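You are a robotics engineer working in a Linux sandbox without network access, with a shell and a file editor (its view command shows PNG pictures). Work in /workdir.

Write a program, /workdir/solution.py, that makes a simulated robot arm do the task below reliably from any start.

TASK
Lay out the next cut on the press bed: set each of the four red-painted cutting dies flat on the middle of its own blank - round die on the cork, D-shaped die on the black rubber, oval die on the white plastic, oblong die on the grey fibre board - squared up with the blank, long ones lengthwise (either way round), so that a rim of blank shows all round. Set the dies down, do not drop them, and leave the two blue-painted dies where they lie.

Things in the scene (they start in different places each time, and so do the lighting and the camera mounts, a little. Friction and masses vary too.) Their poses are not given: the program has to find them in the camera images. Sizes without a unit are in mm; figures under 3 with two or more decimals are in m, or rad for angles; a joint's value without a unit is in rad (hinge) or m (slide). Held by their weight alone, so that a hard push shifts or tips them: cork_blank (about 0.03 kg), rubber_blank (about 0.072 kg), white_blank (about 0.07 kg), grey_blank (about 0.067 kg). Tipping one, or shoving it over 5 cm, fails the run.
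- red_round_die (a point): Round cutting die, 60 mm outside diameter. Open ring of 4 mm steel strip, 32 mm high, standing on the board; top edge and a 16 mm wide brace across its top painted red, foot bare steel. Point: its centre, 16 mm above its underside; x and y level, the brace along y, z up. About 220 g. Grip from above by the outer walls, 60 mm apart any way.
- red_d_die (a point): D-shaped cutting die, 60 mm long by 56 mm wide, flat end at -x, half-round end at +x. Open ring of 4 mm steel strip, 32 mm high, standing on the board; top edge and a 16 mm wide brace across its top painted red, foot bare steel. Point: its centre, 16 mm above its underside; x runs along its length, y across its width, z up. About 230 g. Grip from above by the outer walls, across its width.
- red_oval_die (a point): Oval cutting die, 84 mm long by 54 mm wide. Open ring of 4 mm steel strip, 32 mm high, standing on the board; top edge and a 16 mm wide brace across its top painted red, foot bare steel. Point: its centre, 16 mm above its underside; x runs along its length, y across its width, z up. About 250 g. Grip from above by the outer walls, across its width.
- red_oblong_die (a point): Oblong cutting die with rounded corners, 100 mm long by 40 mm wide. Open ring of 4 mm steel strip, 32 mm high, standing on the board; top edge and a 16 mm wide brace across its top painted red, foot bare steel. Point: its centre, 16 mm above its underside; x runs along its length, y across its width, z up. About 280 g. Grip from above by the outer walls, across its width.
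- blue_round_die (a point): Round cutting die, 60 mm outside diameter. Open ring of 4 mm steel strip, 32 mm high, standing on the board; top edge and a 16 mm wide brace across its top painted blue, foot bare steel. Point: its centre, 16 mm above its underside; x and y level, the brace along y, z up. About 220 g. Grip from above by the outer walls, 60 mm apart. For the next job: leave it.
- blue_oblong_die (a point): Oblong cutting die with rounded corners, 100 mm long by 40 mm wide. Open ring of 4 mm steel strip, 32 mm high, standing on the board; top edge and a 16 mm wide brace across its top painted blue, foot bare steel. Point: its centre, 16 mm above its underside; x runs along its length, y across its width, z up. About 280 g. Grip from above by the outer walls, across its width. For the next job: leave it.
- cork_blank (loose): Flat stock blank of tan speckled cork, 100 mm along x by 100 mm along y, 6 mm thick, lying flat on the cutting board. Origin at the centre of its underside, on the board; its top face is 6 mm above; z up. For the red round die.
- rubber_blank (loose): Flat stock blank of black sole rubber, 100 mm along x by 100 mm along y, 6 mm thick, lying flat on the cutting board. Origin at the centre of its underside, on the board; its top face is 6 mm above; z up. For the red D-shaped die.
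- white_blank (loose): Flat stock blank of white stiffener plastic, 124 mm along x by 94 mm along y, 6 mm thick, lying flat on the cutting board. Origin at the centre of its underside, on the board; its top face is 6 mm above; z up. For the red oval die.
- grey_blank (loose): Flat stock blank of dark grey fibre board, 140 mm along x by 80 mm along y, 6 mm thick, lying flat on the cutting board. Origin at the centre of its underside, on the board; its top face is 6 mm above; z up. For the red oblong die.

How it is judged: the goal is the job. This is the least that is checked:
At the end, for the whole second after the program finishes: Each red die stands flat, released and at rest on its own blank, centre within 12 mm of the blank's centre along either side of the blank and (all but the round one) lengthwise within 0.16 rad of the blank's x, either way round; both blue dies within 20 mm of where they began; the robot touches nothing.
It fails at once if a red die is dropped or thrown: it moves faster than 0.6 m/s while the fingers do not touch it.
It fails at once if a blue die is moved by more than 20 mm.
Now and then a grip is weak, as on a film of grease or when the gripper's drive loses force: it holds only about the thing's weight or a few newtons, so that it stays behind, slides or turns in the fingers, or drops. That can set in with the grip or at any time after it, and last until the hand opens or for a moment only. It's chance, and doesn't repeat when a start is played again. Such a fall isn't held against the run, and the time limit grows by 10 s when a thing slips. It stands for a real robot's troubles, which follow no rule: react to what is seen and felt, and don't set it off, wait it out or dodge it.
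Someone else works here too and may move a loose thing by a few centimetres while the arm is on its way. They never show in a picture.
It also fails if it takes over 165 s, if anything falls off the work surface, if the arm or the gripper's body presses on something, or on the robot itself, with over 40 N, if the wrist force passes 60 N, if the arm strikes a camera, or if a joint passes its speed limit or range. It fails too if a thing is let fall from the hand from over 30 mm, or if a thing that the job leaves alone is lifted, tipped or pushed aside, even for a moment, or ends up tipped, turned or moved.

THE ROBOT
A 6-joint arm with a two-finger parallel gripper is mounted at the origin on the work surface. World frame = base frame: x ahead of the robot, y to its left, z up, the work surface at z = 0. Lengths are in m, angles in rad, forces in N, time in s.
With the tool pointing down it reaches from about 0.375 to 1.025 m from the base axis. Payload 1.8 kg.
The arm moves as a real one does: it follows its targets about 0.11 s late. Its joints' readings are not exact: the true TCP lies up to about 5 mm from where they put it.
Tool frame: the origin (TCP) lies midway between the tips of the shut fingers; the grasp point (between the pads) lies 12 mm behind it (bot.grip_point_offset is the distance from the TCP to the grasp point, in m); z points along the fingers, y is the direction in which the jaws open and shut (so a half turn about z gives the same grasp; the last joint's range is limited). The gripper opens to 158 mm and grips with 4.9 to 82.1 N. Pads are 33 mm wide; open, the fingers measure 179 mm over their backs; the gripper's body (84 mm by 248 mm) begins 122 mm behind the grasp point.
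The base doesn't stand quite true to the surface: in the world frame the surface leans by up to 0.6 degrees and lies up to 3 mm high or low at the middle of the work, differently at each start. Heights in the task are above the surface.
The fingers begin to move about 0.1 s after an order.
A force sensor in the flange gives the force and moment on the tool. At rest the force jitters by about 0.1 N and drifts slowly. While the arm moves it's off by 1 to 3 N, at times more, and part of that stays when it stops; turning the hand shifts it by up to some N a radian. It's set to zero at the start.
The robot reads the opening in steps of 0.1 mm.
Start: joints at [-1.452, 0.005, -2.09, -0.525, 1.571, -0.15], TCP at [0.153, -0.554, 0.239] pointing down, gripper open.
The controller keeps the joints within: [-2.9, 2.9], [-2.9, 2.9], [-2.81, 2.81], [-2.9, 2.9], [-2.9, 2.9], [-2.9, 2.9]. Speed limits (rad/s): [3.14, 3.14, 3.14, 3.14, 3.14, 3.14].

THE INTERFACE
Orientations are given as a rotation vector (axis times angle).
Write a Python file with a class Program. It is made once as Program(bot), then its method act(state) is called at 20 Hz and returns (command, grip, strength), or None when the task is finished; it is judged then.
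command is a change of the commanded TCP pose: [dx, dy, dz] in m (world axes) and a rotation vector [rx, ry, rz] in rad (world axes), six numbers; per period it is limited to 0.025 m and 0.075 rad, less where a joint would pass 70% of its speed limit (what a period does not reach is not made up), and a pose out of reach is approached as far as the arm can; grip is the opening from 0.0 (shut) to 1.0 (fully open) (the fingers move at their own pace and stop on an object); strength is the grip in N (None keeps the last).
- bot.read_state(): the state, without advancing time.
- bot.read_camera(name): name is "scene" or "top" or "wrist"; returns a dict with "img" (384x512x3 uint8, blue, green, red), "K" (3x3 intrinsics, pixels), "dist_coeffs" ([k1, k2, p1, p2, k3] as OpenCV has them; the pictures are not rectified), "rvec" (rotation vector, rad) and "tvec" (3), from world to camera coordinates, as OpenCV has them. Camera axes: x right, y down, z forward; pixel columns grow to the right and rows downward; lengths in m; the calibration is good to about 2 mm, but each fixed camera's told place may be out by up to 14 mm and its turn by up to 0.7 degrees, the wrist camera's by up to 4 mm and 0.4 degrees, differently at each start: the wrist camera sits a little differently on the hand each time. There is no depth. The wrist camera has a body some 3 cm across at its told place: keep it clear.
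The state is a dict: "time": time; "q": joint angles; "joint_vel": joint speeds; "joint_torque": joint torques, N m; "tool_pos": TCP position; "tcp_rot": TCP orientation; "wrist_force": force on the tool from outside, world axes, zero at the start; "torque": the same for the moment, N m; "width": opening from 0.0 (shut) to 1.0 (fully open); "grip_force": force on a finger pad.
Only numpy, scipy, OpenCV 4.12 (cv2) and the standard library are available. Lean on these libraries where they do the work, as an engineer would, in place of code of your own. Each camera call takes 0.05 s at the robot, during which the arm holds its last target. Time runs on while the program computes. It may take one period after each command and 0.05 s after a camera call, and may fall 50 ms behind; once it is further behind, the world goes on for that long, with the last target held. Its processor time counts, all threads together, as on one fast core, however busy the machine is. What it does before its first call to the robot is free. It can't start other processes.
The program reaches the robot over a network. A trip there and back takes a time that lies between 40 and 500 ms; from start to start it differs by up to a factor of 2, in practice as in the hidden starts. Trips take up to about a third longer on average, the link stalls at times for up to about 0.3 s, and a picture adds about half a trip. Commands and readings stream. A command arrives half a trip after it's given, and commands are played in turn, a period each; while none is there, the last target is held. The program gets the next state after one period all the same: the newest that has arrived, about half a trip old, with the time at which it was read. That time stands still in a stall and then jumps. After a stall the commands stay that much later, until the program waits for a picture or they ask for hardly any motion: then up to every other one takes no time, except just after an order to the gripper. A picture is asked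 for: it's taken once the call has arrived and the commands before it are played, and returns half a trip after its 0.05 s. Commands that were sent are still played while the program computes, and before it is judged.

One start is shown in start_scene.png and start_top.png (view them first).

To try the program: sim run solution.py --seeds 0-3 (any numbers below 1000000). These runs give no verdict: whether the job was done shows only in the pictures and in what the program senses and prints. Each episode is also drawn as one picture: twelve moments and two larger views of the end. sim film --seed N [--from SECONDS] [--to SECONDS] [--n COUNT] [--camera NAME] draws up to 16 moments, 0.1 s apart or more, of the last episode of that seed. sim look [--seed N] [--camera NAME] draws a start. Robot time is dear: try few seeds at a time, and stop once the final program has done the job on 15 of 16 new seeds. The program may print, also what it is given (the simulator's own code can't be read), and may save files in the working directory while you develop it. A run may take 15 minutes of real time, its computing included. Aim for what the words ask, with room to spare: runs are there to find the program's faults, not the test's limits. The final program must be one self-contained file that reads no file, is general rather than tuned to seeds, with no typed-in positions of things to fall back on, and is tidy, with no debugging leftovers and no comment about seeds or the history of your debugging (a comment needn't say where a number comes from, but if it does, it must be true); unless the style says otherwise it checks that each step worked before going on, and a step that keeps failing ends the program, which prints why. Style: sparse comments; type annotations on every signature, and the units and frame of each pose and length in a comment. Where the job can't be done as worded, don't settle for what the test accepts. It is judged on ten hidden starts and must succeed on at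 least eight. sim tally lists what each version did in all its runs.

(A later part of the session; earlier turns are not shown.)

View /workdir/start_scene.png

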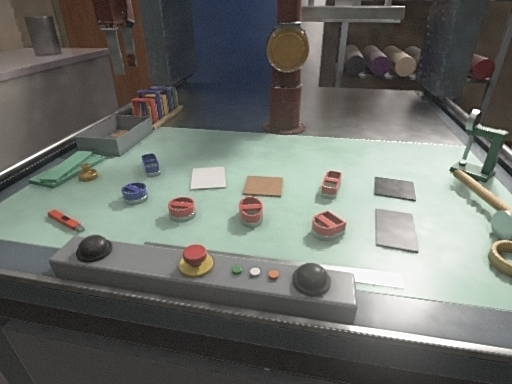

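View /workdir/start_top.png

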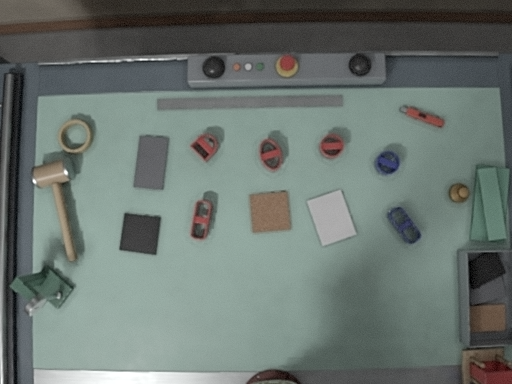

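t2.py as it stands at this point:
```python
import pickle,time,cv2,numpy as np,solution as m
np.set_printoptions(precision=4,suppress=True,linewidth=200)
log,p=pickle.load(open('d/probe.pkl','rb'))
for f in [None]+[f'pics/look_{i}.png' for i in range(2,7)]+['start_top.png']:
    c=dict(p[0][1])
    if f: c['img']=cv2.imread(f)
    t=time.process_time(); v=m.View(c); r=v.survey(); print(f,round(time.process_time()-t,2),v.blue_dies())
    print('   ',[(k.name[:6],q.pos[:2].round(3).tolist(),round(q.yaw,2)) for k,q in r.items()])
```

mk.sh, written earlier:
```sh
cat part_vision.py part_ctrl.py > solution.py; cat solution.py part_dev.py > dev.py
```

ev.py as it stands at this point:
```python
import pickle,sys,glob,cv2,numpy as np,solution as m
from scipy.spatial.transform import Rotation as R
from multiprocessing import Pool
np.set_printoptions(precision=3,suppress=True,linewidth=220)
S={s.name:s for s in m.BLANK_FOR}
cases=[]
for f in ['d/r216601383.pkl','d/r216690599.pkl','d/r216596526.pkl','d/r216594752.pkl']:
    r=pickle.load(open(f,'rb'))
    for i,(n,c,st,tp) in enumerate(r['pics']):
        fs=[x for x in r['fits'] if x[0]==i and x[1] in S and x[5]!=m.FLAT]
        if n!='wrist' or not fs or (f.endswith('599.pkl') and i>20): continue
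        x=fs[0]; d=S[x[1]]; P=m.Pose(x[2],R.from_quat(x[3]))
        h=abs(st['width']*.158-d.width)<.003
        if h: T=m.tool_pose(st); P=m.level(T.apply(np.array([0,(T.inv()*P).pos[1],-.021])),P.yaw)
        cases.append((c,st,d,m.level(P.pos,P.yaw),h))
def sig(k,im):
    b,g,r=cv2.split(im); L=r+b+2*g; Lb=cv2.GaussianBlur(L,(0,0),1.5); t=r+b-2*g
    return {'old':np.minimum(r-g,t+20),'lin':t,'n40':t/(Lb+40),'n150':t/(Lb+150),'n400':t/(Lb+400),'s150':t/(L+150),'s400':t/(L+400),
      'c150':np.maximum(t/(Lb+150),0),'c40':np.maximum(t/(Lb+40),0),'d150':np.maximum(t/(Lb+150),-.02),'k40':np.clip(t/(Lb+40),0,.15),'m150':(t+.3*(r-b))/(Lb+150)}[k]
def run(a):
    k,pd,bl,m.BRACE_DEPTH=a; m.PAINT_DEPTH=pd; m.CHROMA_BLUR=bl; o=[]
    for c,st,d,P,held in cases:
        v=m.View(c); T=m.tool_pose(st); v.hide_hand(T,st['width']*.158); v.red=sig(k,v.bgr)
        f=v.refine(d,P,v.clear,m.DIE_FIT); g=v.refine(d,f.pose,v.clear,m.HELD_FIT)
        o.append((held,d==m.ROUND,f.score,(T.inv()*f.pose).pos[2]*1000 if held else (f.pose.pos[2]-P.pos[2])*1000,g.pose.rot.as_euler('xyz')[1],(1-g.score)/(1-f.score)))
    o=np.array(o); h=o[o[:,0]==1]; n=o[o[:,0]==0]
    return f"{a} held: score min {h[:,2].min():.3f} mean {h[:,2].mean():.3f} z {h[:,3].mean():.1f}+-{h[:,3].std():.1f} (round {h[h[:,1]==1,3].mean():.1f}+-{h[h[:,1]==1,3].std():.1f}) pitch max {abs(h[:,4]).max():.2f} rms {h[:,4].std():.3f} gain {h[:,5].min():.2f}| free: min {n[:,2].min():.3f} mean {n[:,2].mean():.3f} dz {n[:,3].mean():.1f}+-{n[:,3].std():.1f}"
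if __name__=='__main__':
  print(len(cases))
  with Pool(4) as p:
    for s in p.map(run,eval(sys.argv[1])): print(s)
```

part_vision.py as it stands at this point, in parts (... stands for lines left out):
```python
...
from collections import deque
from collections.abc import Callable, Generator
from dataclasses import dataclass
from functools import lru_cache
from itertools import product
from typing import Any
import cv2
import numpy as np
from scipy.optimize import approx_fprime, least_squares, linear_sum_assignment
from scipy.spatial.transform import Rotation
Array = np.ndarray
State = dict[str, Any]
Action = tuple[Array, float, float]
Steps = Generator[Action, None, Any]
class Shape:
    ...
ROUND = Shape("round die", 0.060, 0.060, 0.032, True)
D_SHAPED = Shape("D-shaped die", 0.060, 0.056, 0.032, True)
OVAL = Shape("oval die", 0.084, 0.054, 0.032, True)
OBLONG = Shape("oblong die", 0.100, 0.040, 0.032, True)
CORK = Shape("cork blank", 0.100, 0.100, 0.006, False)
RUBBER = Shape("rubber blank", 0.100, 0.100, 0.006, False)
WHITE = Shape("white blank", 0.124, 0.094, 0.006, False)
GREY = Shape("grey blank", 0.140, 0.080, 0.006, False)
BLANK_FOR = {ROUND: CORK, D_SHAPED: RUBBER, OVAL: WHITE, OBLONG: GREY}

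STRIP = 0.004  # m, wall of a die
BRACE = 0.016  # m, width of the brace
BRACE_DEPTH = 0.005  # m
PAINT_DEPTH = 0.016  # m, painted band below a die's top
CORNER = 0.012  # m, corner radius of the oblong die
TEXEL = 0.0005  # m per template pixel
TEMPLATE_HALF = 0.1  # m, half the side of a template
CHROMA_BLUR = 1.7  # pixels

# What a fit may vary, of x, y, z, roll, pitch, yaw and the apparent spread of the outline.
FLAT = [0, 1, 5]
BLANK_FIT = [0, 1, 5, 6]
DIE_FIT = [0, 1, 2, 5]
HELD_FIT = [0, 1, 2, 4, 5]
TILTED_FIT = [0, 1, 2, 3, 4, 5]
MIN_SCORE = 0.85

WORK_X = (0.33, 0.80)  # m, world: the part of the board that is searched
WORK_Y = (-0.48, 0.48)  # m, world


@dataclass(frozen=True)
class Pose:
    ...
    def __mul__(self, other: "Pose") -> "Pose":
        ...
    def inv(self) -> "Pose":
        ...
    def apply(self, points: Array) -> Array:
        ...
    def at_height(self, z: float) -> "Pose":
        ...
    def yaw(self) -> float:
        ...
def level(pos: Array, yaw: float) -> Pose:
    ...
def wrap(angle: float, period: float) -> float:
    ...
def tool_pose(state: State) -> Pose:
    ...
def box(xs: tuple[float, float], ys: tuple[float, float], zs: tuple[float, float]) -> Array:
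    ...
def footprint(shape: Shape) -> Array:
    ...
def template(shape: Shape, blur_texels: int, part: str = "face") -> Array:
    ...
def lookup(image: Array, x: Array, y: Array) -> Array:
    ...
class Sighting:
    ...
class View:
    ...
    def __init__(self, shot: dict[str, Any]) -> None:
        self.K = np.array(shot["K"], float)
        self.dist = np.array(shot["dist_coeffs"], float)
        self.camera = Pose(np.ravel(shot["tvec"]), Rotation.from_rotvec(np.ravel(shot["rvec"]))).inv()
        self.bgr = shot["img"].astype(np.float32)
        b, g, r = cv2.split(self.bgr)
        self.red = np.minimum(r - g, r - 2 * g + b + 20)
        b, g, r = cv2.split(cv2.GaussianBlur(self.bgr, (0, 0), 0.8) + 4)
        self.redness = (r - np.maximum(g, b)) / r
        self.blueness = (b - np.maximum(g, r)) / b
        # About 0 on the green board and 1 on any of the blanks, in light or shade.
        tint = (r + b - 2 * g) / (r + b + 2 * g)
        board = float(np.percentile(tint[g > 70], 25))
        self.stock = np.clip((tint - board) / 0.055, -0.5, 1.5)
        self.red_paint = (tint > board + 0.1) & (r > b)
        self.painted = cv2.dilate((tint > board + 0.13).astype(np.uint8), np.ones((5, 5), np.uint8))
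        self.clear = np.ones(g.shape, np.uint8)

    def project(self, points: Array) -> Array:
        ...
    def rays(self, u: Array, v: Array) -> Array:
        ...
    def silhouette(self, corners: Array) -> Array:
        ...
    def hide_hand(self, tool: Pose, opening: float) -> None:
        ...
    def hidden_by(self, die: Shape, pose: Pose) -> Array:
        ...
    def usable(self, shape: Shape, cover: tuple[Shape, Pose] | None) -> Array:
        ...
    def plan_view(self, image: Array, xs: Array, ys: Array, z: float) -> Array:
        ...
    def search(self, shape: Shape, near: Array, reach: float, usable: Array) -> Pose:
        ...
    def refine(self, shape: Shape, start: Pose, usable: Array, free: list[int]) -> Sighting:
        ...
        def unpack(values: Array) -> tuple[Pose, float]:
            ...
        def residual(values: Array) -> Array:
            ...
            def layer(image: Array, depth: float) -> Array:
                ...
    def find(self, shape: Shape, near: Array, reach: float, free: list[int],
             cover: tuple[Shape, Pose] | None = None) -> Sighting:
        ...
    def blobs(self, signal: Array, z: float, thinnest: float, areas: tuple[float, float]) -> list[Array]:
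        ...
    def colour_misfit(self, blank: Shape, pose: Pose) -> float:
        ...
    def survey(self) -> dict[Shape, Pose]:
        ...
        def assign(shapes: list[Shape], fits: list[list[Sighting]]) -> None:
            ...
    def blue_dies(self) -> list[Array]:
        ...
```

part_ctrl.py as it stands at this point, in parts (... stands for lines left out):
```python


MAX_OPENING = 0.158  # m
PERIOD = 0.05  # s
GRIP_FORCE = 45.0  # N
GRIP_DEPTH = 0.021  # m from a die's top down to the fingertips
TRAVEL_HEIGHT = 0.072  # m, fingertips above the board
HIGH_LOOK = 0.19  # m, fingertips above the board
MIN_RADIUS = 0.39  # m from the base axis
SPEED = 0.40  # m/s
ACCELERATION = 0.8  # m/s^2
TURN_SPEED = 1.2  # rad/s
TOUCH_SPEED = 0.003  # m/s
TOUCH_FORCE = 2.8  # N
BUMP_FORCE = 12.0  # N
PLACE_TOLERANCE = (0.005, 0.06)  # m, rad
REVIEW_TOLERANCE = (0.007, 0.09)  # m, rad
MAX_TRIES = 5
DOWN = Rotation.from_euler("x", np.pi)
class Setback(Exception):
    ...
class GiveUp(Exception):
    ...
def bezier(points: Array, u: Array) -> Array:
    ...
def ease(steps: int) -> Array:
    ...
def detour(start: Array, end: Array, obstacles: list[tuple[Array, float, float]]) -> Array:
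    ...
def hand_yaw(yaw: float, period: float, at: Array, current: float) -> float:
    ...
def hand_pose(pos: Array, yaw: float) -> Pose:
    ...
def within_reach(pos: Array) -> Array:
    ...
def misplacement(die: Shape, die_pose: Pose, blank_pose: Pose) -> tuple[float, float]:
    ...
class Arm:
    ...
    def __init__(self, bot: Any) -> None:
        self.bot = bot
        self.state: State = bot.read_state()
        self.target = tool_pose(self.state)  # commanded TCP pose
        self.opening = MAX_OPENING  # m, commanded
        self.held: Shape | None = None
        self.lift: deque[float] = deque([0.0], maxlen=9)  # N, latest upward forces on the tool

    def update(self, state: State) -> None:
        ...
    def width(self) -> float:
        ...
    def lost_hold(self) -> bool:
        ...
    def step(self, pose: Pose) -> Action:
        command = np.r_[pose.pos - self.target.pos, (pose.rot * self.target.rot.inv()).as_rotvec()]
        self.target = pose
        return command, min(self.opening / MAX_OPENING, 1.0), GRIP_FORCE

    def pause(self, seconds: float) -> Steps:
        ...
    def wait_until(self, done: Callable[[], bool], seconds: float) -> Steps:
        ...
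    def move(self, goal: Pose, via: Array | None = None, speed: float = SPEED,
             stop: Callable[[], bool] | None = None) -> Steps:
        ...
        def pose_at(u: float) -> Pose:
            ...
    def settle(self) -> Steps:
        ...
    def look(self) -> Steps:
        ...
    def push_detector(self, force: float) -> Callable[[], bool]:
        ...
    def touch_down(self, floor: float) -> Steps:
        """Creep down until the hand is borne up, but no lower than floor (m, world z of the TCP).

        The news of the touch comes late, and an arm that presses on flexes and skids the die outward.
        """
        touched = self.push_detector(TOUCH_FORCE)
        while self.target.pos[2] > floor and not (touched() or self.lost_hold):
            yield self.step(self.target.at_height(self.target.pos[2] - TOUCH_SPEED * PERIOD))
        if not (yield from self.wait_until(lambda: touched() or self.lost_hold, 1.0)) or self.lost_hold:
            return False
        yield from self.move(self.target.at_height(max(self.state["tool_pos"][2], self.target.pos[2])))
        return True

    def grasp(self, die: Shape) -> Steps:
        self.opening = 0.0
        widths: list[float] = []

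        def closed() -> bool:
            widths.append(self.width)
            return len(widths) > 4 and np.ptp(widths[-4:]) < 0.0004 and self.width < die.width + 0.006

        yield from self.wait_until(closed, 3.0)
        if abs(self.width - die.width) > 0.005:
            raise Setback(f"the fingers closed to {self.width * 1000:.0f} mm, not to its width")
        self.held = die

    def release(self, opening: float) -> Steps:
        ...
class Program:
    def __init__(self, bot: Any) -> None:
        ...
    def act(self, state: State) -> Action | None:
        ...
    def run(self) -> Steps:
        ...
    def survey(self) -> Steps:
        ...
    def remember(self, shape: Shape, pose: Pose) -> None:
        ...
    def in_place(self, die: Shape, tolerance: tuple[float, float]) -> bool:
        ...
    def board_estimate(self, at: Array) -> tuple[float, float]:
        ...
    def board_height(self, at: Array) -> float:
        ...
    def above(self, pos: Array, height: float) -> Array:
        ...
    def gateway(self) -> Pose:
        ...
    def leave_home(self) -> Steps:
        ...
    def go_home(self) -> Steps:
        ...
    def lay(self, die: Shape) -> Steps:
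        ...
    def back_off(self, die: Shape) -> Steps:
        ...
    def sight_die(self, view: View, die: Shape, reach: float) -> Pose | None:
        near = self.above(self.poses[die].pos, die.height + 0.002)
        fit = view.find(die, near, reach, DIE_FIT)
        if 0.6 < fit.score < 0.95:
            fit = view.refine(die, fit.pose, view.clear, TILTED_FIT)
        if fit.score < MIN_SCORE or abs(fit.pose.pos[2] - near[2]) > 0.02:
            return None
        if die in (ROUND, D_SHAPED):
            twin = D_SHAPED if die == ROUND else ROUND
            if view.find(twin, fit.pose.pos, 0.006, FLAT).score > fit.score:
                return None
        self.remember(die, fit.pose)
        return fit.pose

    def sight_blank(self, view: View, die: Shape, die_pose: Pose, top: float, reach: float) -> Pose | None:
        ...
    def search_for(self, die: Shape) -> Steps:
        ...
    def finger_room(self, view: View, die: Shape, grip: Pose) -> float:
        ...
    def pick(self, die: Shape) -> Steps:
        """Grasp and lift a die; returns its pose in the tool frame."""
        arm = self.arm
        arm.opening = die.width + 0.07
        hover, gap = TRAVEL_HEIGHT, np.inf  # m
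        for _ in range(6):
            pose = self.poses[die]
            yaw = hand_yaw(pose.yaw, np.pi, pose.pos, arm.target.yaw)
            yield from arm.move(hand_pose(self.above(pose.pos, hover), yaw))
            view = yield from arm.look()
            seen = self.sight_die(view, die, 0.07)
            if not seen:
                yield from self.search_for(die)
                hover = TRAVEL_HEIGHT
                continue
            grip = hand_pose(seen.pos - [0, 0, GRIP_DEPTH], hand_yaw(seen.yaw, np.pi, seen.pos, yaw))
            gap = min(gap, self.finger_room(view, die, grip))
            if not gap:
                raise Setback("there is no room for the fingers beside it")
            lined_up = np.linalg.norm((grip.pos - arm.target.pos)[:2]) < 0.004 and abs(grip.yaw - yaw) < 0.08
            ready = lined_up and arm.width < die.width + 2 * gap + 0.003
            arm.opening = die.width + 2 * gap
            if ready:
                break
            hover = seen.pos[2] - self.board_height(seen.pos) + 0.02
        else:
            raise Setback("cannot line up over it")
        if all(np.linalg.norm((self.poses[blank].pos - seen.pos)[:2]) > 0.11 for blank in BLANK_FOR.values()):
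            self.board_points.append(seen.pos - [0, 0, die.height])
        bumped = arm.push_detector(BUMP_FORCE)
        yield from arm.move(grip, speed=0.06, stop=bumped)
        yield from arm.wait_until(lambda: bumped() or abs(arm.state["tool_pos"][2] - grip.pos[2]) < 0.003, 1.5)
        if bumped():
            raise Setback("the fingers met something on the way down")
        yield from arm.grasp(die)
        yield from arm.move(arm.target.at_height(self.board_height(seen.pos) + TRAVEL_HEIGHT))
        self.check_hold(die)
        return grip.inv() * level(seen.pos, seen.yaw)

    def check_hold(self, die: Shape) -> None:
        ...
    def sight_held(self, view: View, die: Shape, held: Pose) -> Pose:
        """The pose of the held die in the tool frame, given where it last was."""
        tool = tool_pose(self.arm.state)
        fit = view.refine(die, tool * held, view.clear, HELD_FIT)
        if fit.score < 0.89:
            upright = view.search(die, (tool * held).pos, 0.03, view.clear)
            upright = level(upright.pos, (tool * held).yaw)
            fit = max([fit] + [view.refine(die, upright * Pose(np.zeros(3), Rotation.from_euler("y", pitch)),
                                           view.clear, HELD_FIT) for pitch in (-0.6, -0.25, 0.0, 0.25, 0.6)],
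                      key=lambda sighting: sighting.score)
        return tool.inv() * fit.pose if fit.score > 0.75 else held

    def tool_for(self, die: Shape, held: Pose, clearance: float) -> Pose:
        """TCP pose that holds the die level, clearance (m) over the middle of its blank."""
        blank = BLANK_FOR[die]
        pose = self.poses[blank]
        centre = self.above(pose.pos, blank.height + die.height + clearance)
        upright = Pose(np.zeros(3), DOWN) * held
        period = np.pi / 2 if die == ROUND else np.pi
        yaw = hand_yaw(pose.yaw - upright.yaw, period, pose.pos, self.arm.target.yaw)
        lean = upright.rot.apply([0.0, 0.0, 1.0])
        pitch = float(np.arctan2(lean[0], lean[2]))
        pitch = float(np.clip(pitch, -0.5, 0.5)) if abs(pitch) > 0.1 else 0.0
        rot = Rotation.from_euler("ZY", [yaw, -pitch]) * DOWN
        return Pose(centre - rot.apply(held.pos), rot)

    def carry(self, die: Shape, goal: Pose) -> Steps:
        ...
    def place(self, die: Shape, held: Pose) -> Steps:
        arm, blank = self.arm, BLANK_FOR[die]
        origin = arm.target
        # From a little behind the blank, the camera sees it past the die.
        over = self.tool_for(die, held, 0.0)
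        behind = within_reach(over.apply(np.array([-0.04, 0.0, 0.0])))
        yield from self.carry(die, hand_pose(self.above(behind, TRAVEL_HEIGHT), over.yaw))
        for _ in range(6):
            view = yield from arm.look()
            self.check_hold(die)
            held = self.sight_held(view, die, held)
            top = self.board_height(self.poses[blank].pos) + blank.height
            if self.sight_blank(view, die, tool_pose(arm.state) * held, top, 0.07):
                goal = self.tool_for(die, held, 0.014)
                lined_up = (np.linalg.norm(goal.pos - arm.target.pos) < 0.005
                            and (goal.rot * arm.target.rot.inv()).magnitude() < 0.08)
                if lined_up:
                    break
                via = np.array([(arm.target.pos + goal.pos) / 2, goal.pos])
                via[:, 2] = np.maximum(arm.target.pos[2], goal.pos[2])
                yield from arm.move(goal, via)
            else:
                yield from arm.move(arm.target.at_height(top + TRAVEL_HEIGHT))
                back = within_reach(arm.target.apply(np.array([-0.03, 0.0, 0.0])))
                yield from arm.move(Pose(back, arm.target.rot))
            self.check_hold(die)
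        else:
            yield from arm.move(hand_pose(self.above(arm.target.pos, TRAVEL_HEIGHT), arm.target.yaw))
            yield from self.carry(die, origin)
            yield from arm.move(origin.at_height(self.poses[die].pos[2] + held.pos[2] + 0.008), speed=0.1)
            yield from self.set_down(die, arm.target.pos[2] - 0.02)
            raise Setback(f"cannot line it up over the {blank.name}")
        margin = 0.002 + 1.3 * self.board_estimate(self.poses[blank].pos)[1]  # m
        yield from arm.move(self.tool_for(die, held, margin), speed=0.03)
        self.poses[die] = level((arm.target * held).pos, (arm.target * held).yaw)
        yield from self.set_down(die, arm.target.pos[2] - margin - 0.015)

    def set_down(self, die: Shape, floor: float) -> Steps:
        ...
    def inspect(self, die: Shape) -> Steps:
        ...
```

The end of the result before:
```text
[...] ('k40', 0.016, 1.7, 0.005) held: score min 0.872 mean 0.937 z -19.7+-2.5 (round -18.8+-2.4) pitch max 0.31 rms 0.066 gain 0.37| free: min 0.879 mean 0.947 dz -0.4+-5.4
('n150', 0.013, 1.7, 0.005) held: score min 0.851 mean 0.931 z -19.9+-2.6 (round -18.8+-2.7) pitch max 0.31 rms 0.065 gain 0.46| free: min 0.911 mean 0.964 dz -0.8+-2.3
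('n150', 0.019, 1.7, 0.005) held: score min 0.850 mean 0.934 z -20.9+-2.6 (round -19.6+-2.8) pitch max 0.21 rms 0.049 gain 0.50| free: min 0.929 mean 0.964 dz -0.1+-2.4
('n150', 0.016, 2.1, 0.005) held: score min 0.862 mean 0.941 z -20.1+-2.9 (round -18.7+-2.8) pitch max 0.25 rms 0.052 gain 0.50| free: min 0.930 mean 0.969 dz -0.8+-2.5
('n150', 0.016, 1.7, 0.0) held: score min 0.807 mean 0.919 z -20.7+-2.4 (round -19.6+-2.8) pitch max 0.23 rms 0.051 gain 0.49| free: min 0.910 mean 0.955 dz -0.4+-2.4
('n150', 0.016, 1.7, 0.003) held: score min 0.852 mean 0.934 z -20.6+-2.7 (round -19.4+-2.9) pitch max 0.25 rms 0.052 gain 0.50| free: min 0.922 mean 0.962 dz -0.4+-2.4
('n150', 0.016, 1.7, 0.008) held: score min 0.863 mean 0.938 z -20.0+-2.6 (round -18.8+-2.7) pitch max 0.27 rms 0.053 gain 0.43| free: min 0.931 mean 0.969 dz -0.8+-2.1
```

```bash
cd /workdir; sed -i "s/(f.endswith('599.pkl') and i>20)/(f.endswith('599.pkl') and (i>20 or i==9))/; s/'n400':/'n250':t\/(Lb+250),'n400':/" ev.py;  OMP_NUM_THREADS=1 python3 ev.py "[(k,.017,1.8,.006) for k in 'lin n150 n250 n400'.split()]"
cat > pk.py <<'E'
import pickle,sys,numpy as np
np.set_printoptions(precision=1,suppress=True,linewidth=220)
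for f in sys.argv[1:]:
    L=pickle.load(open(f,'rb'))['log']; F=np.array([l[0]['wrist_force'] for l in L]); t=np.array([l[0]['time'] for l in L])
    print(f); last=-9
    for i in range(40,len(L)):
        d=F[i]-np.median(F[i-40:i],axis=0)
        if np.linalg.norm(d)>8 and t[i]-last>1.5:
            j=i+np.argmax(np.linalg.norm(F[i:i+25]-np.median(F[i-40:i],axis=0),axis=1)); last=t[i]
            print('  ',round(t[j],1),L[j][4],F[j]-np.median(F[i-40:i],axis=0))
E
python3 pk.py d/r216601383.pkl d/r216690599.pkl d/r216596526.pkl d/r216594752.pkl
```

```text
80
('lin', 0.017, 1.8, 0.006) held: score min 0.788 mean 0.919 z -21.5+-2.1 (round -21.0+-1.6) pitch max 0.12 rms 0.029 gain 0.66| free: min 0.874 mean 0.961 dz 0.6+-1.4
('n150', 0.017, 1.8, 0.006) held: score min 0.864 mean 0.942 z -20.6+-2.1 (round -20.0+-1.2) pitch max 0.11 rms 0.025 gain 0.52| free: min 0.933 mean 0.970 dz -0.8+-2.4
('n250', 0.017, 1.8, 0.006) held: score min 0.854 mean 0.941 z -20.7+-2.2 (round -20.1+-1.2) pitch max 0.11 rms 0.026 gain 0.54| free: min 0.935 mean 0.971 dz -0.6+-2.2
('n400', 0.017, 1.8, 0.006) held: score min 0.843 mean 0.938 z -20.9+-2.2 (round -20.2+-1.3) pitch max 0.11 rms 0.027 gain 0.56| free: min 0.929 mean 0.971 dz -0.4+-2.0
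d/r216601383.pkl
   10.2 lay/pick/grasp/wait_until [-4.5 -1.6  7.7]
   21.6 lay/place/set_down/release/wait_until [-2.  -0.5 12.8]
   36.4 lay/place/set_down/release/wait_until [-2.2  0.8 12.2]
   50.2 lay/place/set_down/release/wait_until [-11.4   8.4  26.1]
   66.7 lay/place/set_down/release/wait_until [-4.6 -0.3 17.4]
d/r216690599.pkl
   17.4 lay/place/set_down/release/wait_until [-13.4   5.2  24.8]
   32.7 lay/place/set_down/release/wait_until [-4.5  0.4 10.4]
d/r216596526.pkl
   19.5 lay/place/set_down/release/wait_until [-2.8 -0.8 10.6]
   34.9 lay/place/set_down/release/wait_until [-2.  -0.5 11.8]
   48.7 lay/place/set_down/release/wait_until [-13.9   1.9  23.7]
   63.4 lay/place/set_down/release/wait_until [-4.2  1.5 14.8]
d/r216594752.pkl
   18.8 lay/place/set_down/release/wait_until [-1.3  0.5  9.6]
   33.8 lay/place/set_down/release/wait_until [-2.  -0.1 11.4]
   48.2 lay/place/set_down/release/wait_until [-6.9 -2.3 14.1]
   63.9 lay/place/set_down/release/wait_until [-1.2 -0.2  9.4]
```

```bash
cd /workdir; python3 an.py log d/r216601383.pkl 47.2 51.2 | cut -c1-150; python3 an.py log d/r216601383.pkl 9.3 10.8 | cut -c1-150
```

```text
47.21 lay/place/move [ 0.4276 -0.3058  0.0668] [ 0.4027 -0.2903  0.0694] w 55.8 gf 45.0 F [ 2.   5.1 -3.3]
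47.26 lay/place/move [ 0.433  -0.3092  0.0642] [ 0.4029 -0.2904  0.0694] w 55.8 gf 45.0 F [ 1.7  5.4 -3.5]
47.32 lay/place/move [ 0.4377 -0.3123  0.0602] [ 0.4035 -0.2909  0.0693] w 55.8 gf 45.0 F [ 1.3  5.6 -3.7]
47.37 lay/place/move [ 0.4414 -0.3146  0.055 ] [ 0.4045 -0.292   0.0692] w 55.8 gf 45.0 F [ 1.3  5.5 -3.3]
47.41 lay/place/move [ 0.444  -0.3163  0.0488] [ 0.406  -0.2936  0.0691] w 55.8 gf 45.0 F [ 1.6  5.1 -2.7]
47.46 lay/place/move [ 0.4456 -0.3173  0.0423] [ 0.4089 -0.2964  0.0691] w 55.8 gf 45.0 F [ 1.4  5.6 -2.3]
47.5 lay/place/move [ 0.4463 -0.3178  0.0364] [ 0.412  -0.2997  0.0691] w 55.8 gf 45.0 F [ 1.5  4.8 -2.9]
47.55 lay/place/move [ 0.4466 -0.318   0.0318] [ 0.4173 -0.3033  0.0688] w 55.8 gf 45.0 F [ 2.   4.9 -2.8]
47.62 lay/place/move [ 0.4467 -0.318   0.0289] [ 0.4254 -0.3081  0.0676] w 55.8 gf 45.0 F [ 2.6  4.9 -2.8]
47.66 lay/place/move [ 0.4467 -0.318   0.0277] [ 0.4295 -0.3106  0.066 ] w 55.8 gf 45.0 F [ 4.6  3.2 -3.4]
47.7 lay/place/move [ 0.4467 -0.318   0.0275] [ 0.4314 -0.3119  0.0641] w 55.8 gf 45.0 F [ 0.9  4.6 -2.2]
47.77 lay/place/look/pause [ 0.4467 -0.318   0.0275] [ 0.4359 -0.3122  0.0587] w 55.8 gf 45.0 F [ 3.   7.1 -2.7]
47.82 lay/place/look/pause [ 0.4467 -0.318   0.0275] [ 0.4387 -0.314   0.0534] w 55.8 gf 45.0 F [ 2.5  4.3 -2.9]
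47.87 lay/place/look/pause [ 0.4467 -0.318   0.0275] [ 0.4413 -0.316   0.0477] w 55.8 gf 45.0 F [ 2.6  4.1 -2.4]
47.92 lay/place/look/pause [ 0.4467 -0.318   0.0275] [ 0.4433 -0.3169  0.0414] w 55.8 gf 45.0 F [ 2.8  4.6 -3.1]
47.92 lay/place/look/pause [ 0.4467 -0.318   0.0275] [ 0.4434 -0.317   0.0404] w 55.8 gf 45.0 F [ 3.2  4.6 -3.3]
47.95 lay/place/look/pause [ 0.4467 -0.318   0.0275] [ 0.4437 -0.317   0.0372] w 55.8 gf 45.0 F [ 3.1  4.8 -4.2]
48.0 lay/place/look/pause [ 0.4467 -0.318   0.0275] [ 0.4435 -0.3168  0.0313] w 55.8 gf 45.0 F [ 2.4  4.2 -3.7]
48.1 lay/place/move [ 0.4467 -0.318   0.0275] [ 0.4446 -0.3173  0.0261] w 55.8 gf 45.0 F [ 1.9  4.7 -5. ]
48.62 lay/place/move [ 0.4467 -0.318   0.0273] [ 0.4476 -0.3189  0.0278] w 55.8 gf 45.0 F [ 1.7  5.  -3.9]
48.67 lay/place/move [ 0.4467 -0.318   0.0269] [ 0.4476 -0.319   0.0278] w 55.8 gf 45.0 F [ 1.2  5.1 -3.5]
48.72 lay/place/move [ 0.4466 -0.3179  0.0262] [ 0.4476 -0.3189  0.0278] w 55.8 gf 45.0 F [ 1.5  5.2 -3.7]
48.77 lay/place/move [ 0.4466 -0.3179  0.0253] [ 0.4476 -0.3189  0.0278] w 55.8 gf 45.0 F [ 1.7  5.3 -3.4]
48.82 lay/place/move [ 0.4466 -0.3179  0.0241] [ 0.4474 -0.3188  0.0277] w 55.8 gf 45.0 F [ 1.8  4.9 -3.4]
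48.87 lay/place/move [ 0.4465 -0.3178  0.0228] [ 0.4471 -0.3184  0.0274] w 55.8 gf 45.0 F [ 1.9  5.2 -2.9]
48.92 lay/place/move [ 0.4464 -0.3177  0.0213] [ 0.4468 -0.3182  0.0272] w 55.8 gf 45.0 F [ 2.   4.8 -3.3]
48.97 lay/place/move [ 0.4464 -0.3177  0.0199] [ 0.4468 -0.3181  0.0272] w 55.8 gf 45.0 F [ 1.9  4.5 -3.1]
49.02 lay/place/move [ 0.4463 -0.3176  0.0185] [ 0.4467 -0.3181  0.0272] w 55.8 gf 45.0 F [ 2.   4.3 -3.2]
49.07 lay/place/move [ 0.4463 -0.3175  0.0174] [ 0.4468 -0.3182  0.0273] w 55.8 gf 45.0 F [ 1.9  4.3 -3. ]
49.12 lay/place/move [ 0.4462 -0.3175  0.0164] [ 0.4471 -0.3184  0.0276] w 55.8 gf 45.0 F [ 2.2  4.5 -3.3]
49.17 lay/place/move [ 0.4462 -0.3175  0.0157] [ 0.4474 -0.3188  0.0278] w 55.8 gf 45.0 F [ 1.9  4.8 -2.6]
49.22 lay/place/move [ 0.4462 -0.3175  0.0153] [ 0.4478 -0.3191  0.0274] w 55.8 gf 45.0 F [ 2.4  5.2 -2.5]
49.27 lay/place/move [ 0.4462 -0.3175  0.0152] [ 0.4476 -0.319   0.0261] w 55.8 gf 45.0 F [ 1.6  4.8 -3.1]
49.32 lay/place/move [ 0.4462 -0.3174  0.0151] [ 0.4472 -0.3186  0.0243] w 55.8 gf 45.0 F [ 2.2  4.4 -4.2]
49.37 lay/place/set_down/touch_down [ 0.4462 -0.3174  0.015 ] [ 0.4468 -0.3181  0.0224] w 55.8 gf 45.0 F [ 1.8  4.5 -3.9]
49.42 lay/place/set_down/touch_down [ 0.4462 -0.3174  0.0148] [ 0.4465 -0.3179  0.0206] w 55.8 gf 45.0 F [ 1.9  4.4 -4.1]
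49.47 lay/place/set_down/touch_down [ 0.4462 -0.3174  0.0147] [ 0.4464 -0.3178  0.019 ] w 55.8 gf 45.0 F [ 1.6  4.5 -3.9]
49.52 lay/place/set_down/touch_down [ 0.4462 -0.3174  0.0145] [ 0.4463 -0.3177  0.0177] w 55.8 gf 45.0 F [ 2.1  4.1 -3.4]
49.57 lay/place/set_down/touch_down [ 0.4462 -0.3174  0.0144] [ 0.4461 -0.3177  0.0166] w 55.8 gf 45.0 F [ 2.3  5.4 -3.2]
49.62 lay/place/set_down/touch_down [ 0.4462 -0.3174  0.0142] [ 0.4463 -0.3178  0.0164] w 55.8 gf 45.0 F [-0.4  6.4  1.1]
49.67 lay/place/set_down/touch_down/move [ 0.4462 -0.3174  0.0143] [ 0.4467 -0.3181  0.0164] w 55.8 gf 45.0 F [-2.3  8.   6.7]
49.72 lay/place/set_down/touch_down/move [ 0.4462 -0.3174  0.0147] [ 0.4467 -0.3181  0.0163] w 55.8 gf 45.0 F [-4.7  9.8 12.6]
49.77 lay/place/set_down/touch_down/move [ 0.4462 -0.3174  0.0153] [ 0.4467 -0.3181  0.0163] w 55.8 gf 45.0 F [-5.9 10.6 14.6]
49.82 lay/place/set_down/touch_down/move [ 0.4462 -0.3174  0.0159] [ 0.4467 -0.3181  0.0163] w 55.8 gf 45.0 F [-7.4 11.8 17.2]
49.86 lay/place/set_down/touch_down/move [ 0.4462 -0.3174  0.0163] [ 0.4467 -0.3181  0.0163] w 55.8 gf 45.0 F [-7.2 11.7 18.4]
49.91 lay/place/set_down/touch_down/move [ 0.4462 -0.3174  0.0164] [ 0.4467 -0.3181  0.0163] w 55.8 gf 45.0 F [-8.2 12.2 19.9]
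49.96 lay/place/set_down/release/wait_until [ 0.4462 -0.3174  0.0164] [ 0.4467 -0.3181  0.0162] w 55.8 gf 45.0 F [-9.4 13.4 21.9]
50.01 lay/place/set_down/release/wait_until [ 0.4462 -0.3174  0.0164] [ 0.4467 -0.3181  0.0162] w 55.8 gf 45.0 F [-9.4 13.4 22.5]
50.03 lay/place/set_down/release/wait_until [ 0.4462 -0.3174  0.0164] [ 0.4467 -0.3181  0.0163] w 55.8 gf 45.0 F [-9.2 13.5 22.5]
50.08 lay/place/set_down/release/wait_until [ 0.4462 -0.3174  0.0164] [ 0.4467 -0.3181  0.0163] w 55.8 gf 45.0 F [-9.3 13.5 22.4]
50.17 lay/place/set_down/release/wait_until [ 0.4462 -0.3174  0.0164] [ 0.4467 -0.3181  0.0163] w 55.8 gf 45.0 F [-9.6 13.3 22.8]
50.22 lay/place/set_down/release/wait_until [ 0.4462 -0.3174  0.0164] [ 0.4467 -0.3181  0.0163] w 55.8 gf 45.0 F [-9.4 13.3 22.6]
50.27 lay/place/set_down/release/wait_until [ 0.4462 -0.3174  0.0164] [ 0.4467 -0.3181  0.0162] w 55.8 gf 45.0 F [-9.5 13.2 22.4]
50.3 lay/place/set_down/release/wait_until [ 0.4462 -0.3174  0.0164] [ 0.4467 -0.3181  0.0163] w 55.8 gf 45.0 F [-9.6 13.2 22.6]
50.35 lay/place/set_down/release/wait_until [ 0.4462 -0.3174  0.0164] [ 0.4472 -0.3184  0.016 ] w 59.3 gf 0.0 F [2.7 4.5 0.5]
50.41 lay/place/set_down/release/wait_until [ 0.4462 -0.3174  0.0164] [ 0.446  -0.3185  0.0154] w 72.2 gf 0.0 F [-0.2  4.  -0.8]
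50.46 lay/inspect/move [ 0.4462 -0.3174  0.0166] [ 0.4469 -0.3182  0.0157] w 81.1 gf 0.0 F [ 1.2  5.4 -0.8]
50.52 lay/inspect/move [ 0.4462 -0.3174  0.0179] [ 0.4468 -0.3187  0.016 ] w 84.6 gf 0.0 F [1.7 4.2 0.5]
50.57 lay/inspect/move [ 0.4462 -0.3174  0.0208] [ 0.4461 -0.3184  0.0154] w 85.5 gf 0.0 F [ 1.3  4.  -0.4]
50.62 lay/inspect/move [ 0.4462 -0.3174  0.0255] [ 0.4461 -0.3175  0.015 ] w 85.9 gf 0.0 F [ 2.6  4.6 -0.9]
50.66 lay/inspect/move [ 0.4462 -0.3174  0.0318] [ 0.4457 -0.3175  0.015 ] w 85.9 gf 0.0 F [ 1.4  4.9 -1. ]
50.71 lay/inspect/move [ 0.4462 -0.3174  0.0391] [ 0.4458 -0.318   0.0153] w 86.0 gf 0.0 F [ 1.7  4.  -1. ]
50.74 lay/inspect/move [ 0.4462 -0.3174  0.0467] [ 0.4459 -0.3179  0.0156] w 86.0 gf 0.0 F [ 1.9  3.8 -0.4]
50.77 lay/inspect/move [ 0.4462 -0.3174  0.0539] [ 0.446  -0.3176  0.0157] w 86.0 gf 0.0 F [ 2.8  4.6 -0.6]
50.83 lay/inspect/move [ 0.4462 -0.3174  0.0602] [ 0.4459 -0.3176  0.0158] w 86.0 gf 0.0 F [ 2.7  4.9 -1.1]
50.92 lay/inspect/move [ 0.4462 -0.3174  0.0649] [ 0.4455 -0.3174  0.0165] w 86.0 gf 0.0 F [ 2.9  5.2 -1.4]
50.97 lay/inspect/move [ 0.4462 -0.3174  0.0679] [ 0.445  -0.3168  0.0179] w 86.0 gf 0.0 F [ 2.2  5.5 -1.4]
51.01 lay/inspect/move [ 0.4462 -0.3174  0.0692] [ 0.4445 -0.3166  0.0203] w 86.0 gf 0.0 F [ 1.6  4.8 -2.1]
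51.05 lay/inspect/move [ 0.4462 -0.3174  0.0694] [ 0.4442 -0.3163  0.024 ] w 86.0 gf 0.0 F [ 1.7  5.  -2.4]
51.09 lay/inspect/look/pause [ 0.4462 -0.3174  0.0694] [ 0.4439 -0.3158  0.0288] w 86.0 gf 0.0 F [ 2.4  5.4 -2.1]
51.14 lay/inspect/look/pause [ 0.4462 -0.3174  0.0694] [ 0.4434 -0.3153  0.0353] w 86.0 gf 0.0 F [ 0.9  4.9 -2.5]
9.32 lay/pick/move [ 0.6233 -0.3287  0.0078] [ 0.624  -0.3296  0.0266] w 72.0 gf 0.0 F [ 0.1  8.  -0.8]
9.39 lay/pick/move [ 0.6233 -0.3288  0.0075] [ 0.6234 -0.329   0.0221] w 72.0 gf 0.0 F [ 0.1  7.9 -2. ]
9.44 lay/pick/move [ 0.6233 -0.3288  0.0073] [ 0.6233 -0.3289  0.0192] w 72.0 gf 0.0 F [ 0.6  7.6 -0.7]
9.49 lay/pick/move [ 0.6233 -0.3288  0.0073] [ 0.6233 -0.329   0.0167] w 72.0 gf 0.0 F [ 0.8  8.  -1.6]
9.54 lay/pick/wait_until [ 0.6233 -0.3288  0.0073] [ 0.6232 -0.329   0.0144] w 72.0 gf 0.0 F [ 0.5  8.4 -1.1]
9.59 lay/pick/wait_until [ 0.6233 -0.3288  0.0073] [ 0.6232 -0.3289  0.0124] w 72.0 gf 0.0 F [ 0.7  8.4 -0.8]
9.64 lay/pick/wait_until [ 0.6233 -0.3288  0.0073] [ 0.6232 -0.3289  0.0108] w 72.0 gf 0.0 F [ 0.7  7.5 -1.2]
9.69 lay/pick/grasp/wait_until [ 0.6233 -0.3288  0.0073] [ 0.6231 -0.3289  0.0094] w 72.0 gf 0.0 F [ 1.4  8.2 -0.9]
9.74 lay/pick/grasp/wait_until [ 0.6233 -0.3288  0.0073] [ 0.6231 -0.3289  0.0085] w 72.0 gf 0.0 F [ 0.6  7.8 -0.3]
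9.78 lay/pick/grasp/wait_until [ 0.6233 -0.3288  0.0073] [ 0.6232 -0.3289  0.008 ] w 72.0 gf 0.0 F [ 0.   7.5 -1. ]
9.83 lay/pick/grasp/wait_until [ 0.6233 -0.3288  0.0073] [ 0.6232 -0.3289  0.0076] w 72.0 gf 0.0 F [ 0.1  7.7 -1. ]
9.88 lay/pick/grasp/wait_until [ 0.6233 -0.3288  0.0073] [ 0.6232 -0.329   0.0075] w 72.0 gf 0.0 F [-0.2  7.8 -1.1]
9.93 lay/pick/grasp/wait_until [ 0.6233 -0.3288  0.0073] [ 0.6233 -0.3291  0.0075] w 72.0 gf 0.0 F [-0.4  7.7 -1.1]
9.98 lay/pick/grasp/wait_until [ 0.6233 -0.3288  0.0073] [ 0.6234 -0.3291  0.0076] w 72.0 gf 0.0 F [-0.1  7.8 -1.3]
10.03 lay/pick/grasp/wait_until [ 0.6233 -0.3288  0.0073] [ 0.6234 -0.329   0.0076] w 72.0 gf 0.0 F [ 0.1  7.6 -1.3]
10.09 lay/pick/grasp/wait_until [ 0.6233 -0.3288  0.0073] [ 0.6233 -0.329   0.0075] w 72.0 gf 0.0 F [ 0.3  7.6 -1.3]
10.14 lay/pick/grasp/wait_until [ 0.6233 -0.3288  0.0073] [ 0.6233 -0.329   0.0075] w 65.4 gf 0.0 F [ 0.2  7.2 -1.1]
10.19 lay/pick/grasp/wait_until [ 0.6233 -0.3288  0.0073] [ 0.6233 -0.329   0.0075] w 53.4 gf 0.0 F [ 0.5  7.8 -1.1]
10.24 lay/pick/grasp/wait_until [ 0.6233 -0.3288  0.0073] [ 0.6233 -0.3296  0.0077] w 39.9 gf 29.9 F [-4.   6.2  6.6]
10.29 lay/pick/grasp/wait_until [ 0.6233 -0.3288  0.0073] [ 0.6234 -0.3292  0.0077] w 39.9 gf 45.0 F [0.9 7.9 1.7]
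10.3 lay/pick/grasp/wait_until [ 0.6233 -0.3288  0.0073] [ 0.6234 -0.3292  0.0077] w 39.9 gf 45.0 F [ 1.   7.7 -0.3]
10.32 lay/pick/move [ 0.6233 -0.3288  0.0075] [ 0.6234 -0.3291  0.0077] w 39.9 gf 45.0 F [0.3 7.5 0. ]
10.38 lay/pick/move [ 0.6233 -0.3288  0.0087] [ 0.6234 -0.3291  0.0077] w 39.9 gf 45.0 F [ 0.8  7.9 -0.4]
10.48 lay/pick/move [ 0.6233 -0.3288  0.0116] [ 0.6234 -0.3292  0.0077] w 39.9 gf 45.0 F [0.9 7.7 0.1]
10.53 lay/pick/move [ 0.6233 -0.3288  0.0162] [ 0.6234 -0.3292  0.0077] w 39.9 gf 45.0 F [ 1.   8.  -0.2]
10.59 lay/pick/move [ 0.6233 -0.3288  0.0224] [ 0.6234 -0.3292  0.0077] w 39.9 gf 45.0 F [ 0.8  7.9 -0.3]
10.64 lay/pick/move [ 0.6233 -0.3288  0.0298] [ 0.6234 -0.3291  0.0077] w 39.9 gf 45.0 F [ 1.   7.7 -0.2]
10.7 lay/pick/move [ 0.6233 -0.3288  0.0379] [ 0.6234 -0.3292  0.0077] w 39.9 gf 45.0 F [1. 8. 0.]
10.74 lay/pick/move [ 0.6233 -0.3288  0.046 ] [ 0.6234 -0.3292  0.0077] w 39.9 gf 45.0 F [ 1.3  7.7 -0.1]
10.78 lay/pick/move [ 0.6233 -0.3288  0.0534] [ 0.6234 -0.3292  0.0077] w 39.9 gf 45.0 F [ 1.2  8.1 -0.3]
```

```bash
cd /workdir; python3 - <<'E'
def sub(s,a,b):
    assert s.count(a)==1,(s.count(a),a); return s.replace(a,b)
s=open('part_vision.py').read()
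a=s.index("        self.bgr = shot"); b=s.index("        self.redness =")
s=s[:a]+'''        bgr = shot["img"].astype(np.float32)
        b, g, r = cv2.split(bgr)
        # High on red paint, in light or shade, and near zero on cork.
        self.red = (r + b - 2 * g) / (cv2.GaussianBlur(r + b + 2 * g, (0, 0), 1.5) + 250)
        b, g, r = cv2.split(cv2.GaussianBlur(bgr, (0, 0), 0.8) + 4)
'''+s[b:]
s=sub(s,"        self.red_paint =","        self.red[self.blueness > 0.05] = 0.0\n        self.red_paint =")
s=sub(s,"BRACE_DEPTH = 0.005","BRACE_DEPTH = 0.006"); s=sub(s,"PAINT_DEPTH = 0.016","PAINT_DEPTH = 0.017"); s=sub(s,"BLUR = 1.7","BLUR = 1.8")
s=sub(s,"MIN_SCORE = 0.85","MIN_SCORE = 0.8")
open('part_vision.py','w').write(s)
s=open('part_ctrl.py').read()
s=sub(s,"GRIP_FORCE = 45.0  # N\n","GRIP_FORCE = 45.0  # N\nLIGHT_GRIP = 12.0  # N, lets the die yield in the fingers as it lands\n")
s=sub(s,"TOUCH_SPEED = 0.003","TOUCH_SPEED = 0.0025")
s=sub(s,"        self.held: Shape | None = None\n","        self.strength = GRIP_FORCE\n        self.held: Shape | None = None\n")
s=sub(s,"1.0), GRIP_FORCE","1.0), self.strength")
s=sub(s,"        touched = self.push_detector(TOUCH_FORCE)\n","        self.strength = LIGHT_GRIP\n        touched = self.push_detector(TOUCH_FORCE)\n")
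s=sub(s,"""yield from self.move(self.target.at_height(max(self.state["tool_pos"][2], self.target.pos[2])))""","""yield self.step(self.target.at_height(max(self.state["tool_pos"][2], self.target.pos[2])))
        yield from self.pause(0.15)""")
s=sub(s,"        self.opening = 0.0\n","        self.opening, self.strength = 0.0, GRIP_FORCE\n")
s=sub(s,"margin = 0.002 + 1.3 *","margin = 0.004 + 1.5 *")
s=sub(s,"goal = self.tool_for(die, held, 0.014)","goal = self.tool_for(die, held, 0.016)")
s=sub(s,"""        yield from arm.move(grip, speed=0.06, stop=bumped)
        yield from arm.wait_until(lambda: bumped() or abs(arm.state["tool_pos"][2] - grip.pos[2]) < 0.003, 1.5)
        if bumped():
            raise Setback("the fingers met something on the way down")
""","""        # The halt just below the die's top limits the push if a finger lands on it.
        for depth in (0.002, GRIP_DEPTH):
            yield from arm.move(grip.at_height(seen.pos[2] - depth), speed=0.06, stop=bumped)
            yield from arm.wait_until(lambda: bumped() or arm.state["tool_pos"][2] < arm.target.pos[2] + 0.0015, 0.8)
            if bumped():
                raise Setback("the fingers met something on the way down")
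""")
a=s.index("        fit = view.refine(die, tool * held"); b=s.index("    def tool_for(")
s=s[:a]+'''        expected = tool * held
        fit = view.refine(die, expected, view.clear, DIE_FIT)
        starts = [fit.pose]
        if fit.score < 0.85:
            upright = level(view.search(die, expected.pos, 0.03, view.clear).pos, expected.yaw)
            starts += [upright * Pose(np.zeros(3), Rotation.from_euler("y", pitch)) for pitch in (-0.7, -0.3, 0.0, 0.3, 0.7)]
        swung = max((view.refine(die, start, view.clear, HELD_FIT) for start in starts), key=lambda s: s.score)
        if 1 - swung.score < 0.6 * (1 - fit.score):
            fit = swung
        return tool.inv() * fit.pose if fit.score > 0.75 else held

'''+s[b:]
s=sub(s,"if abs(pitch) > 0.1 else","if abs(pitch) > 0.12 else")
s=sub(s,"""        if 0.6 < fit.score < 0.95:
            fit = view.refine(die, fit.pose, view.clear, TILTED_FIT)
""","""        if 0.6 < fit.score < 0.9:
            tilted = view.refine(die, fit.pose, view.clear, TILTED_FIT)
            if 1 - tilted.score < 0.6 * (1 - fit.score):
                fit = tilted
""")
open('part_ctrl.py','w').write(s)
E
sh mk.sh; OMP_NUM_THREADS=1 python3 t2.py | cut -c1-330; cat > t5.py <<'E'
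import pickle,sys,numpy as np,solution as m
for f in sys.argv[1:]:
    r=pickle.load(open(f,'rb'))
    for n,c,st,tp in r['pics']:
        if n=='top':
            q=m.View(c).survey(); print(f,len(q),[np.round((q[d].pos-q[b].pos)[:2]*1000,1).tolist() for d,b in m.BLANK_FOR.items() if d in q and b in q])
E
python3 t5.py d/r216601383.pkl d/r216596526.pkl d/r216594752.pkl
```

```text
None 2.02 [array([0.4313, 0.3525, 0.032 ]), array([0.6306, 0.0356, 0.032 ])]
    [('oval d', [0.646, 0.198], 0.56), ('round ', [0.655, -0.141], 1.02), ('D-shap', [0.46, -0.153], -0.75), ('oblong', [0.618, -0.314], 0.37), ('grey b', [0.596, 0.343], -0.42), ('cork b', [0.46, 0.199], 0.05), ('white ', [0.467, -0.0], 0.18), ('rubber', [0.441, -0.301], -0.28)]
pics/look_2.png 2.07 [array([0.6276, 0.3473, 0.032 ]), array([0.6575, 0.2013, 0.032 ])]
    [('oval d', [0.472, 0.374], -0.11), ('round ', [0.464, 0.031], -0.43), ('oblong', [0.635, -0.132], -0.48), ('D-shap', [0.427, -0.315], -0.12), ('grey b', [0.475, 0.203], -0.27), ('cork b', [0.634, 0.005], -0.16), ('rubber', [0.467, -0.132], 0.06), ('white ', [0.597, -0.297], 0.23)]
pics/look_3.png 1.77 [array([0.6737, 0.1741, 0.032 ]), array([ 0.6013, -0.3112,  0.032 ])]
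    [('oval d', [0.471, 0.342], 0.5), ('D-shap', [0.467, -0.173], -0.0), ('round ', [0.667, -0.176], 0.42), ('oblong', [0.434, -0.351], -0.14), ('grey b', [0.64, 0.324], -0.37), ('white ', [0.492, 0.17], 0.38), ('rubber', [0.649, -0.002], -0.35), ('cork b', [0.493, -0.018], -0.11)]
pics/look_4.png 1.65 [array([0.4625, 0.3588, 0.032 ]), array([ 0.63  , -0.1654,  0.032 ])]
    [('oval d', [0.465, 0.187], 0.44), ('D-shap', [0.472, 0.009], 0.3), ('round ', [0.458, -0.164], -0.43), ('oblong', [0.437, -0.328], 0.35), ('rubber', [0.615, 0.33], -0.07), ('white ', [0.654, 0.172], 0.1), ('cork b', [0.63, -0.009], -0.1), ('grey b', [0.599, -0.302], -0.37)]
pics/look_5.png 1.88 [array([0.6325, 0.3375, 0.032 ]), array([ 0.4624, -0.1533,  0.032 ])]
    [('oval d', [0.476, 0.21], 0.09), ('D-shap', [0.464, 0.04], 0.21), ('round ', [0.657, -0.135], -0.01), ('oblong', [0.62, -0.314], -0.6), ('rubber', [0.451, 0.365], -0.35), ('white ', [0.656, 0.189], 0.36), ('grey b', [0.665, 0.001], -0.11), ('cork b', [0.458, -0.304], -0.13)]
pics/look_6.png 1.66 [array([0.4337, 0.3563, 0.032 ]), array([0.68  , 0.2289, 0.032 ]), array([0.6303, 0.2008, 0.032 ])]
    [('D-shap', [0.63, 0.34], 0.15), ('oblong', [0.453, 0.217], -0.27), ('round ', [0.466, 0.012], 0.06), ('oval d', [0.642, -0.148], 1.01), ('grey b', [0.629, 0.02], -0.3), ('cork b', [0.471, -0.138], -0.02), ('white ', [0.428, -0.319], 0.31)]
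start_top.png 1.7 [array([ 0.5925, -0.3025,  0.032 ]), array([ 0.4279, -0.3406,  0.032 ])]
    [('oblong', [0.453, 0.187], -0.19), ('D-shap', [0.647, 0.174], -0.81), ('oval d', [0.621, 0.003], 0.29), ('round ', [0.64, -0.158], 0.07), ('rubber', [0.419, 0.354], -0.14), ('grey b', [0.609, 0.325], -0.11), ('cork b', [0.471, 0.008], 0.07), ('white ', [0.452, -0.155], 0.31)]
d/r216601383.pkl 8 [[194.8, -340.2], [18.6, 148.3], [179.0, 197.9], [22.0, -656.6]]
d/r216601383.pkl 8 [[3.2, -0.2], [-0.6, -5.0], [2.3, -2.4], [4.7, 2.8]]
d/r216596526.pkl 8 [[182.3, -150.5], [-175.5, -181.2], [-28.9, 172.4], [-176.8, -687.7]]
d/r216596526.pkl 8 [[1.0, -1.9], [0.4, -1.2], [1.7, 1.7], [-1.4, 3.0]]
d/r216594752.pkl 8 [[-169.0, -159.6], [-135.5, -325.4], [-189.9, 9.8], [-161.0, -30.4]]
d/r216594752.pkl 8 [[3.0, -0.1], [2.9, 4.3], [3.2, 1.5], [3.6, -4.5]]
```

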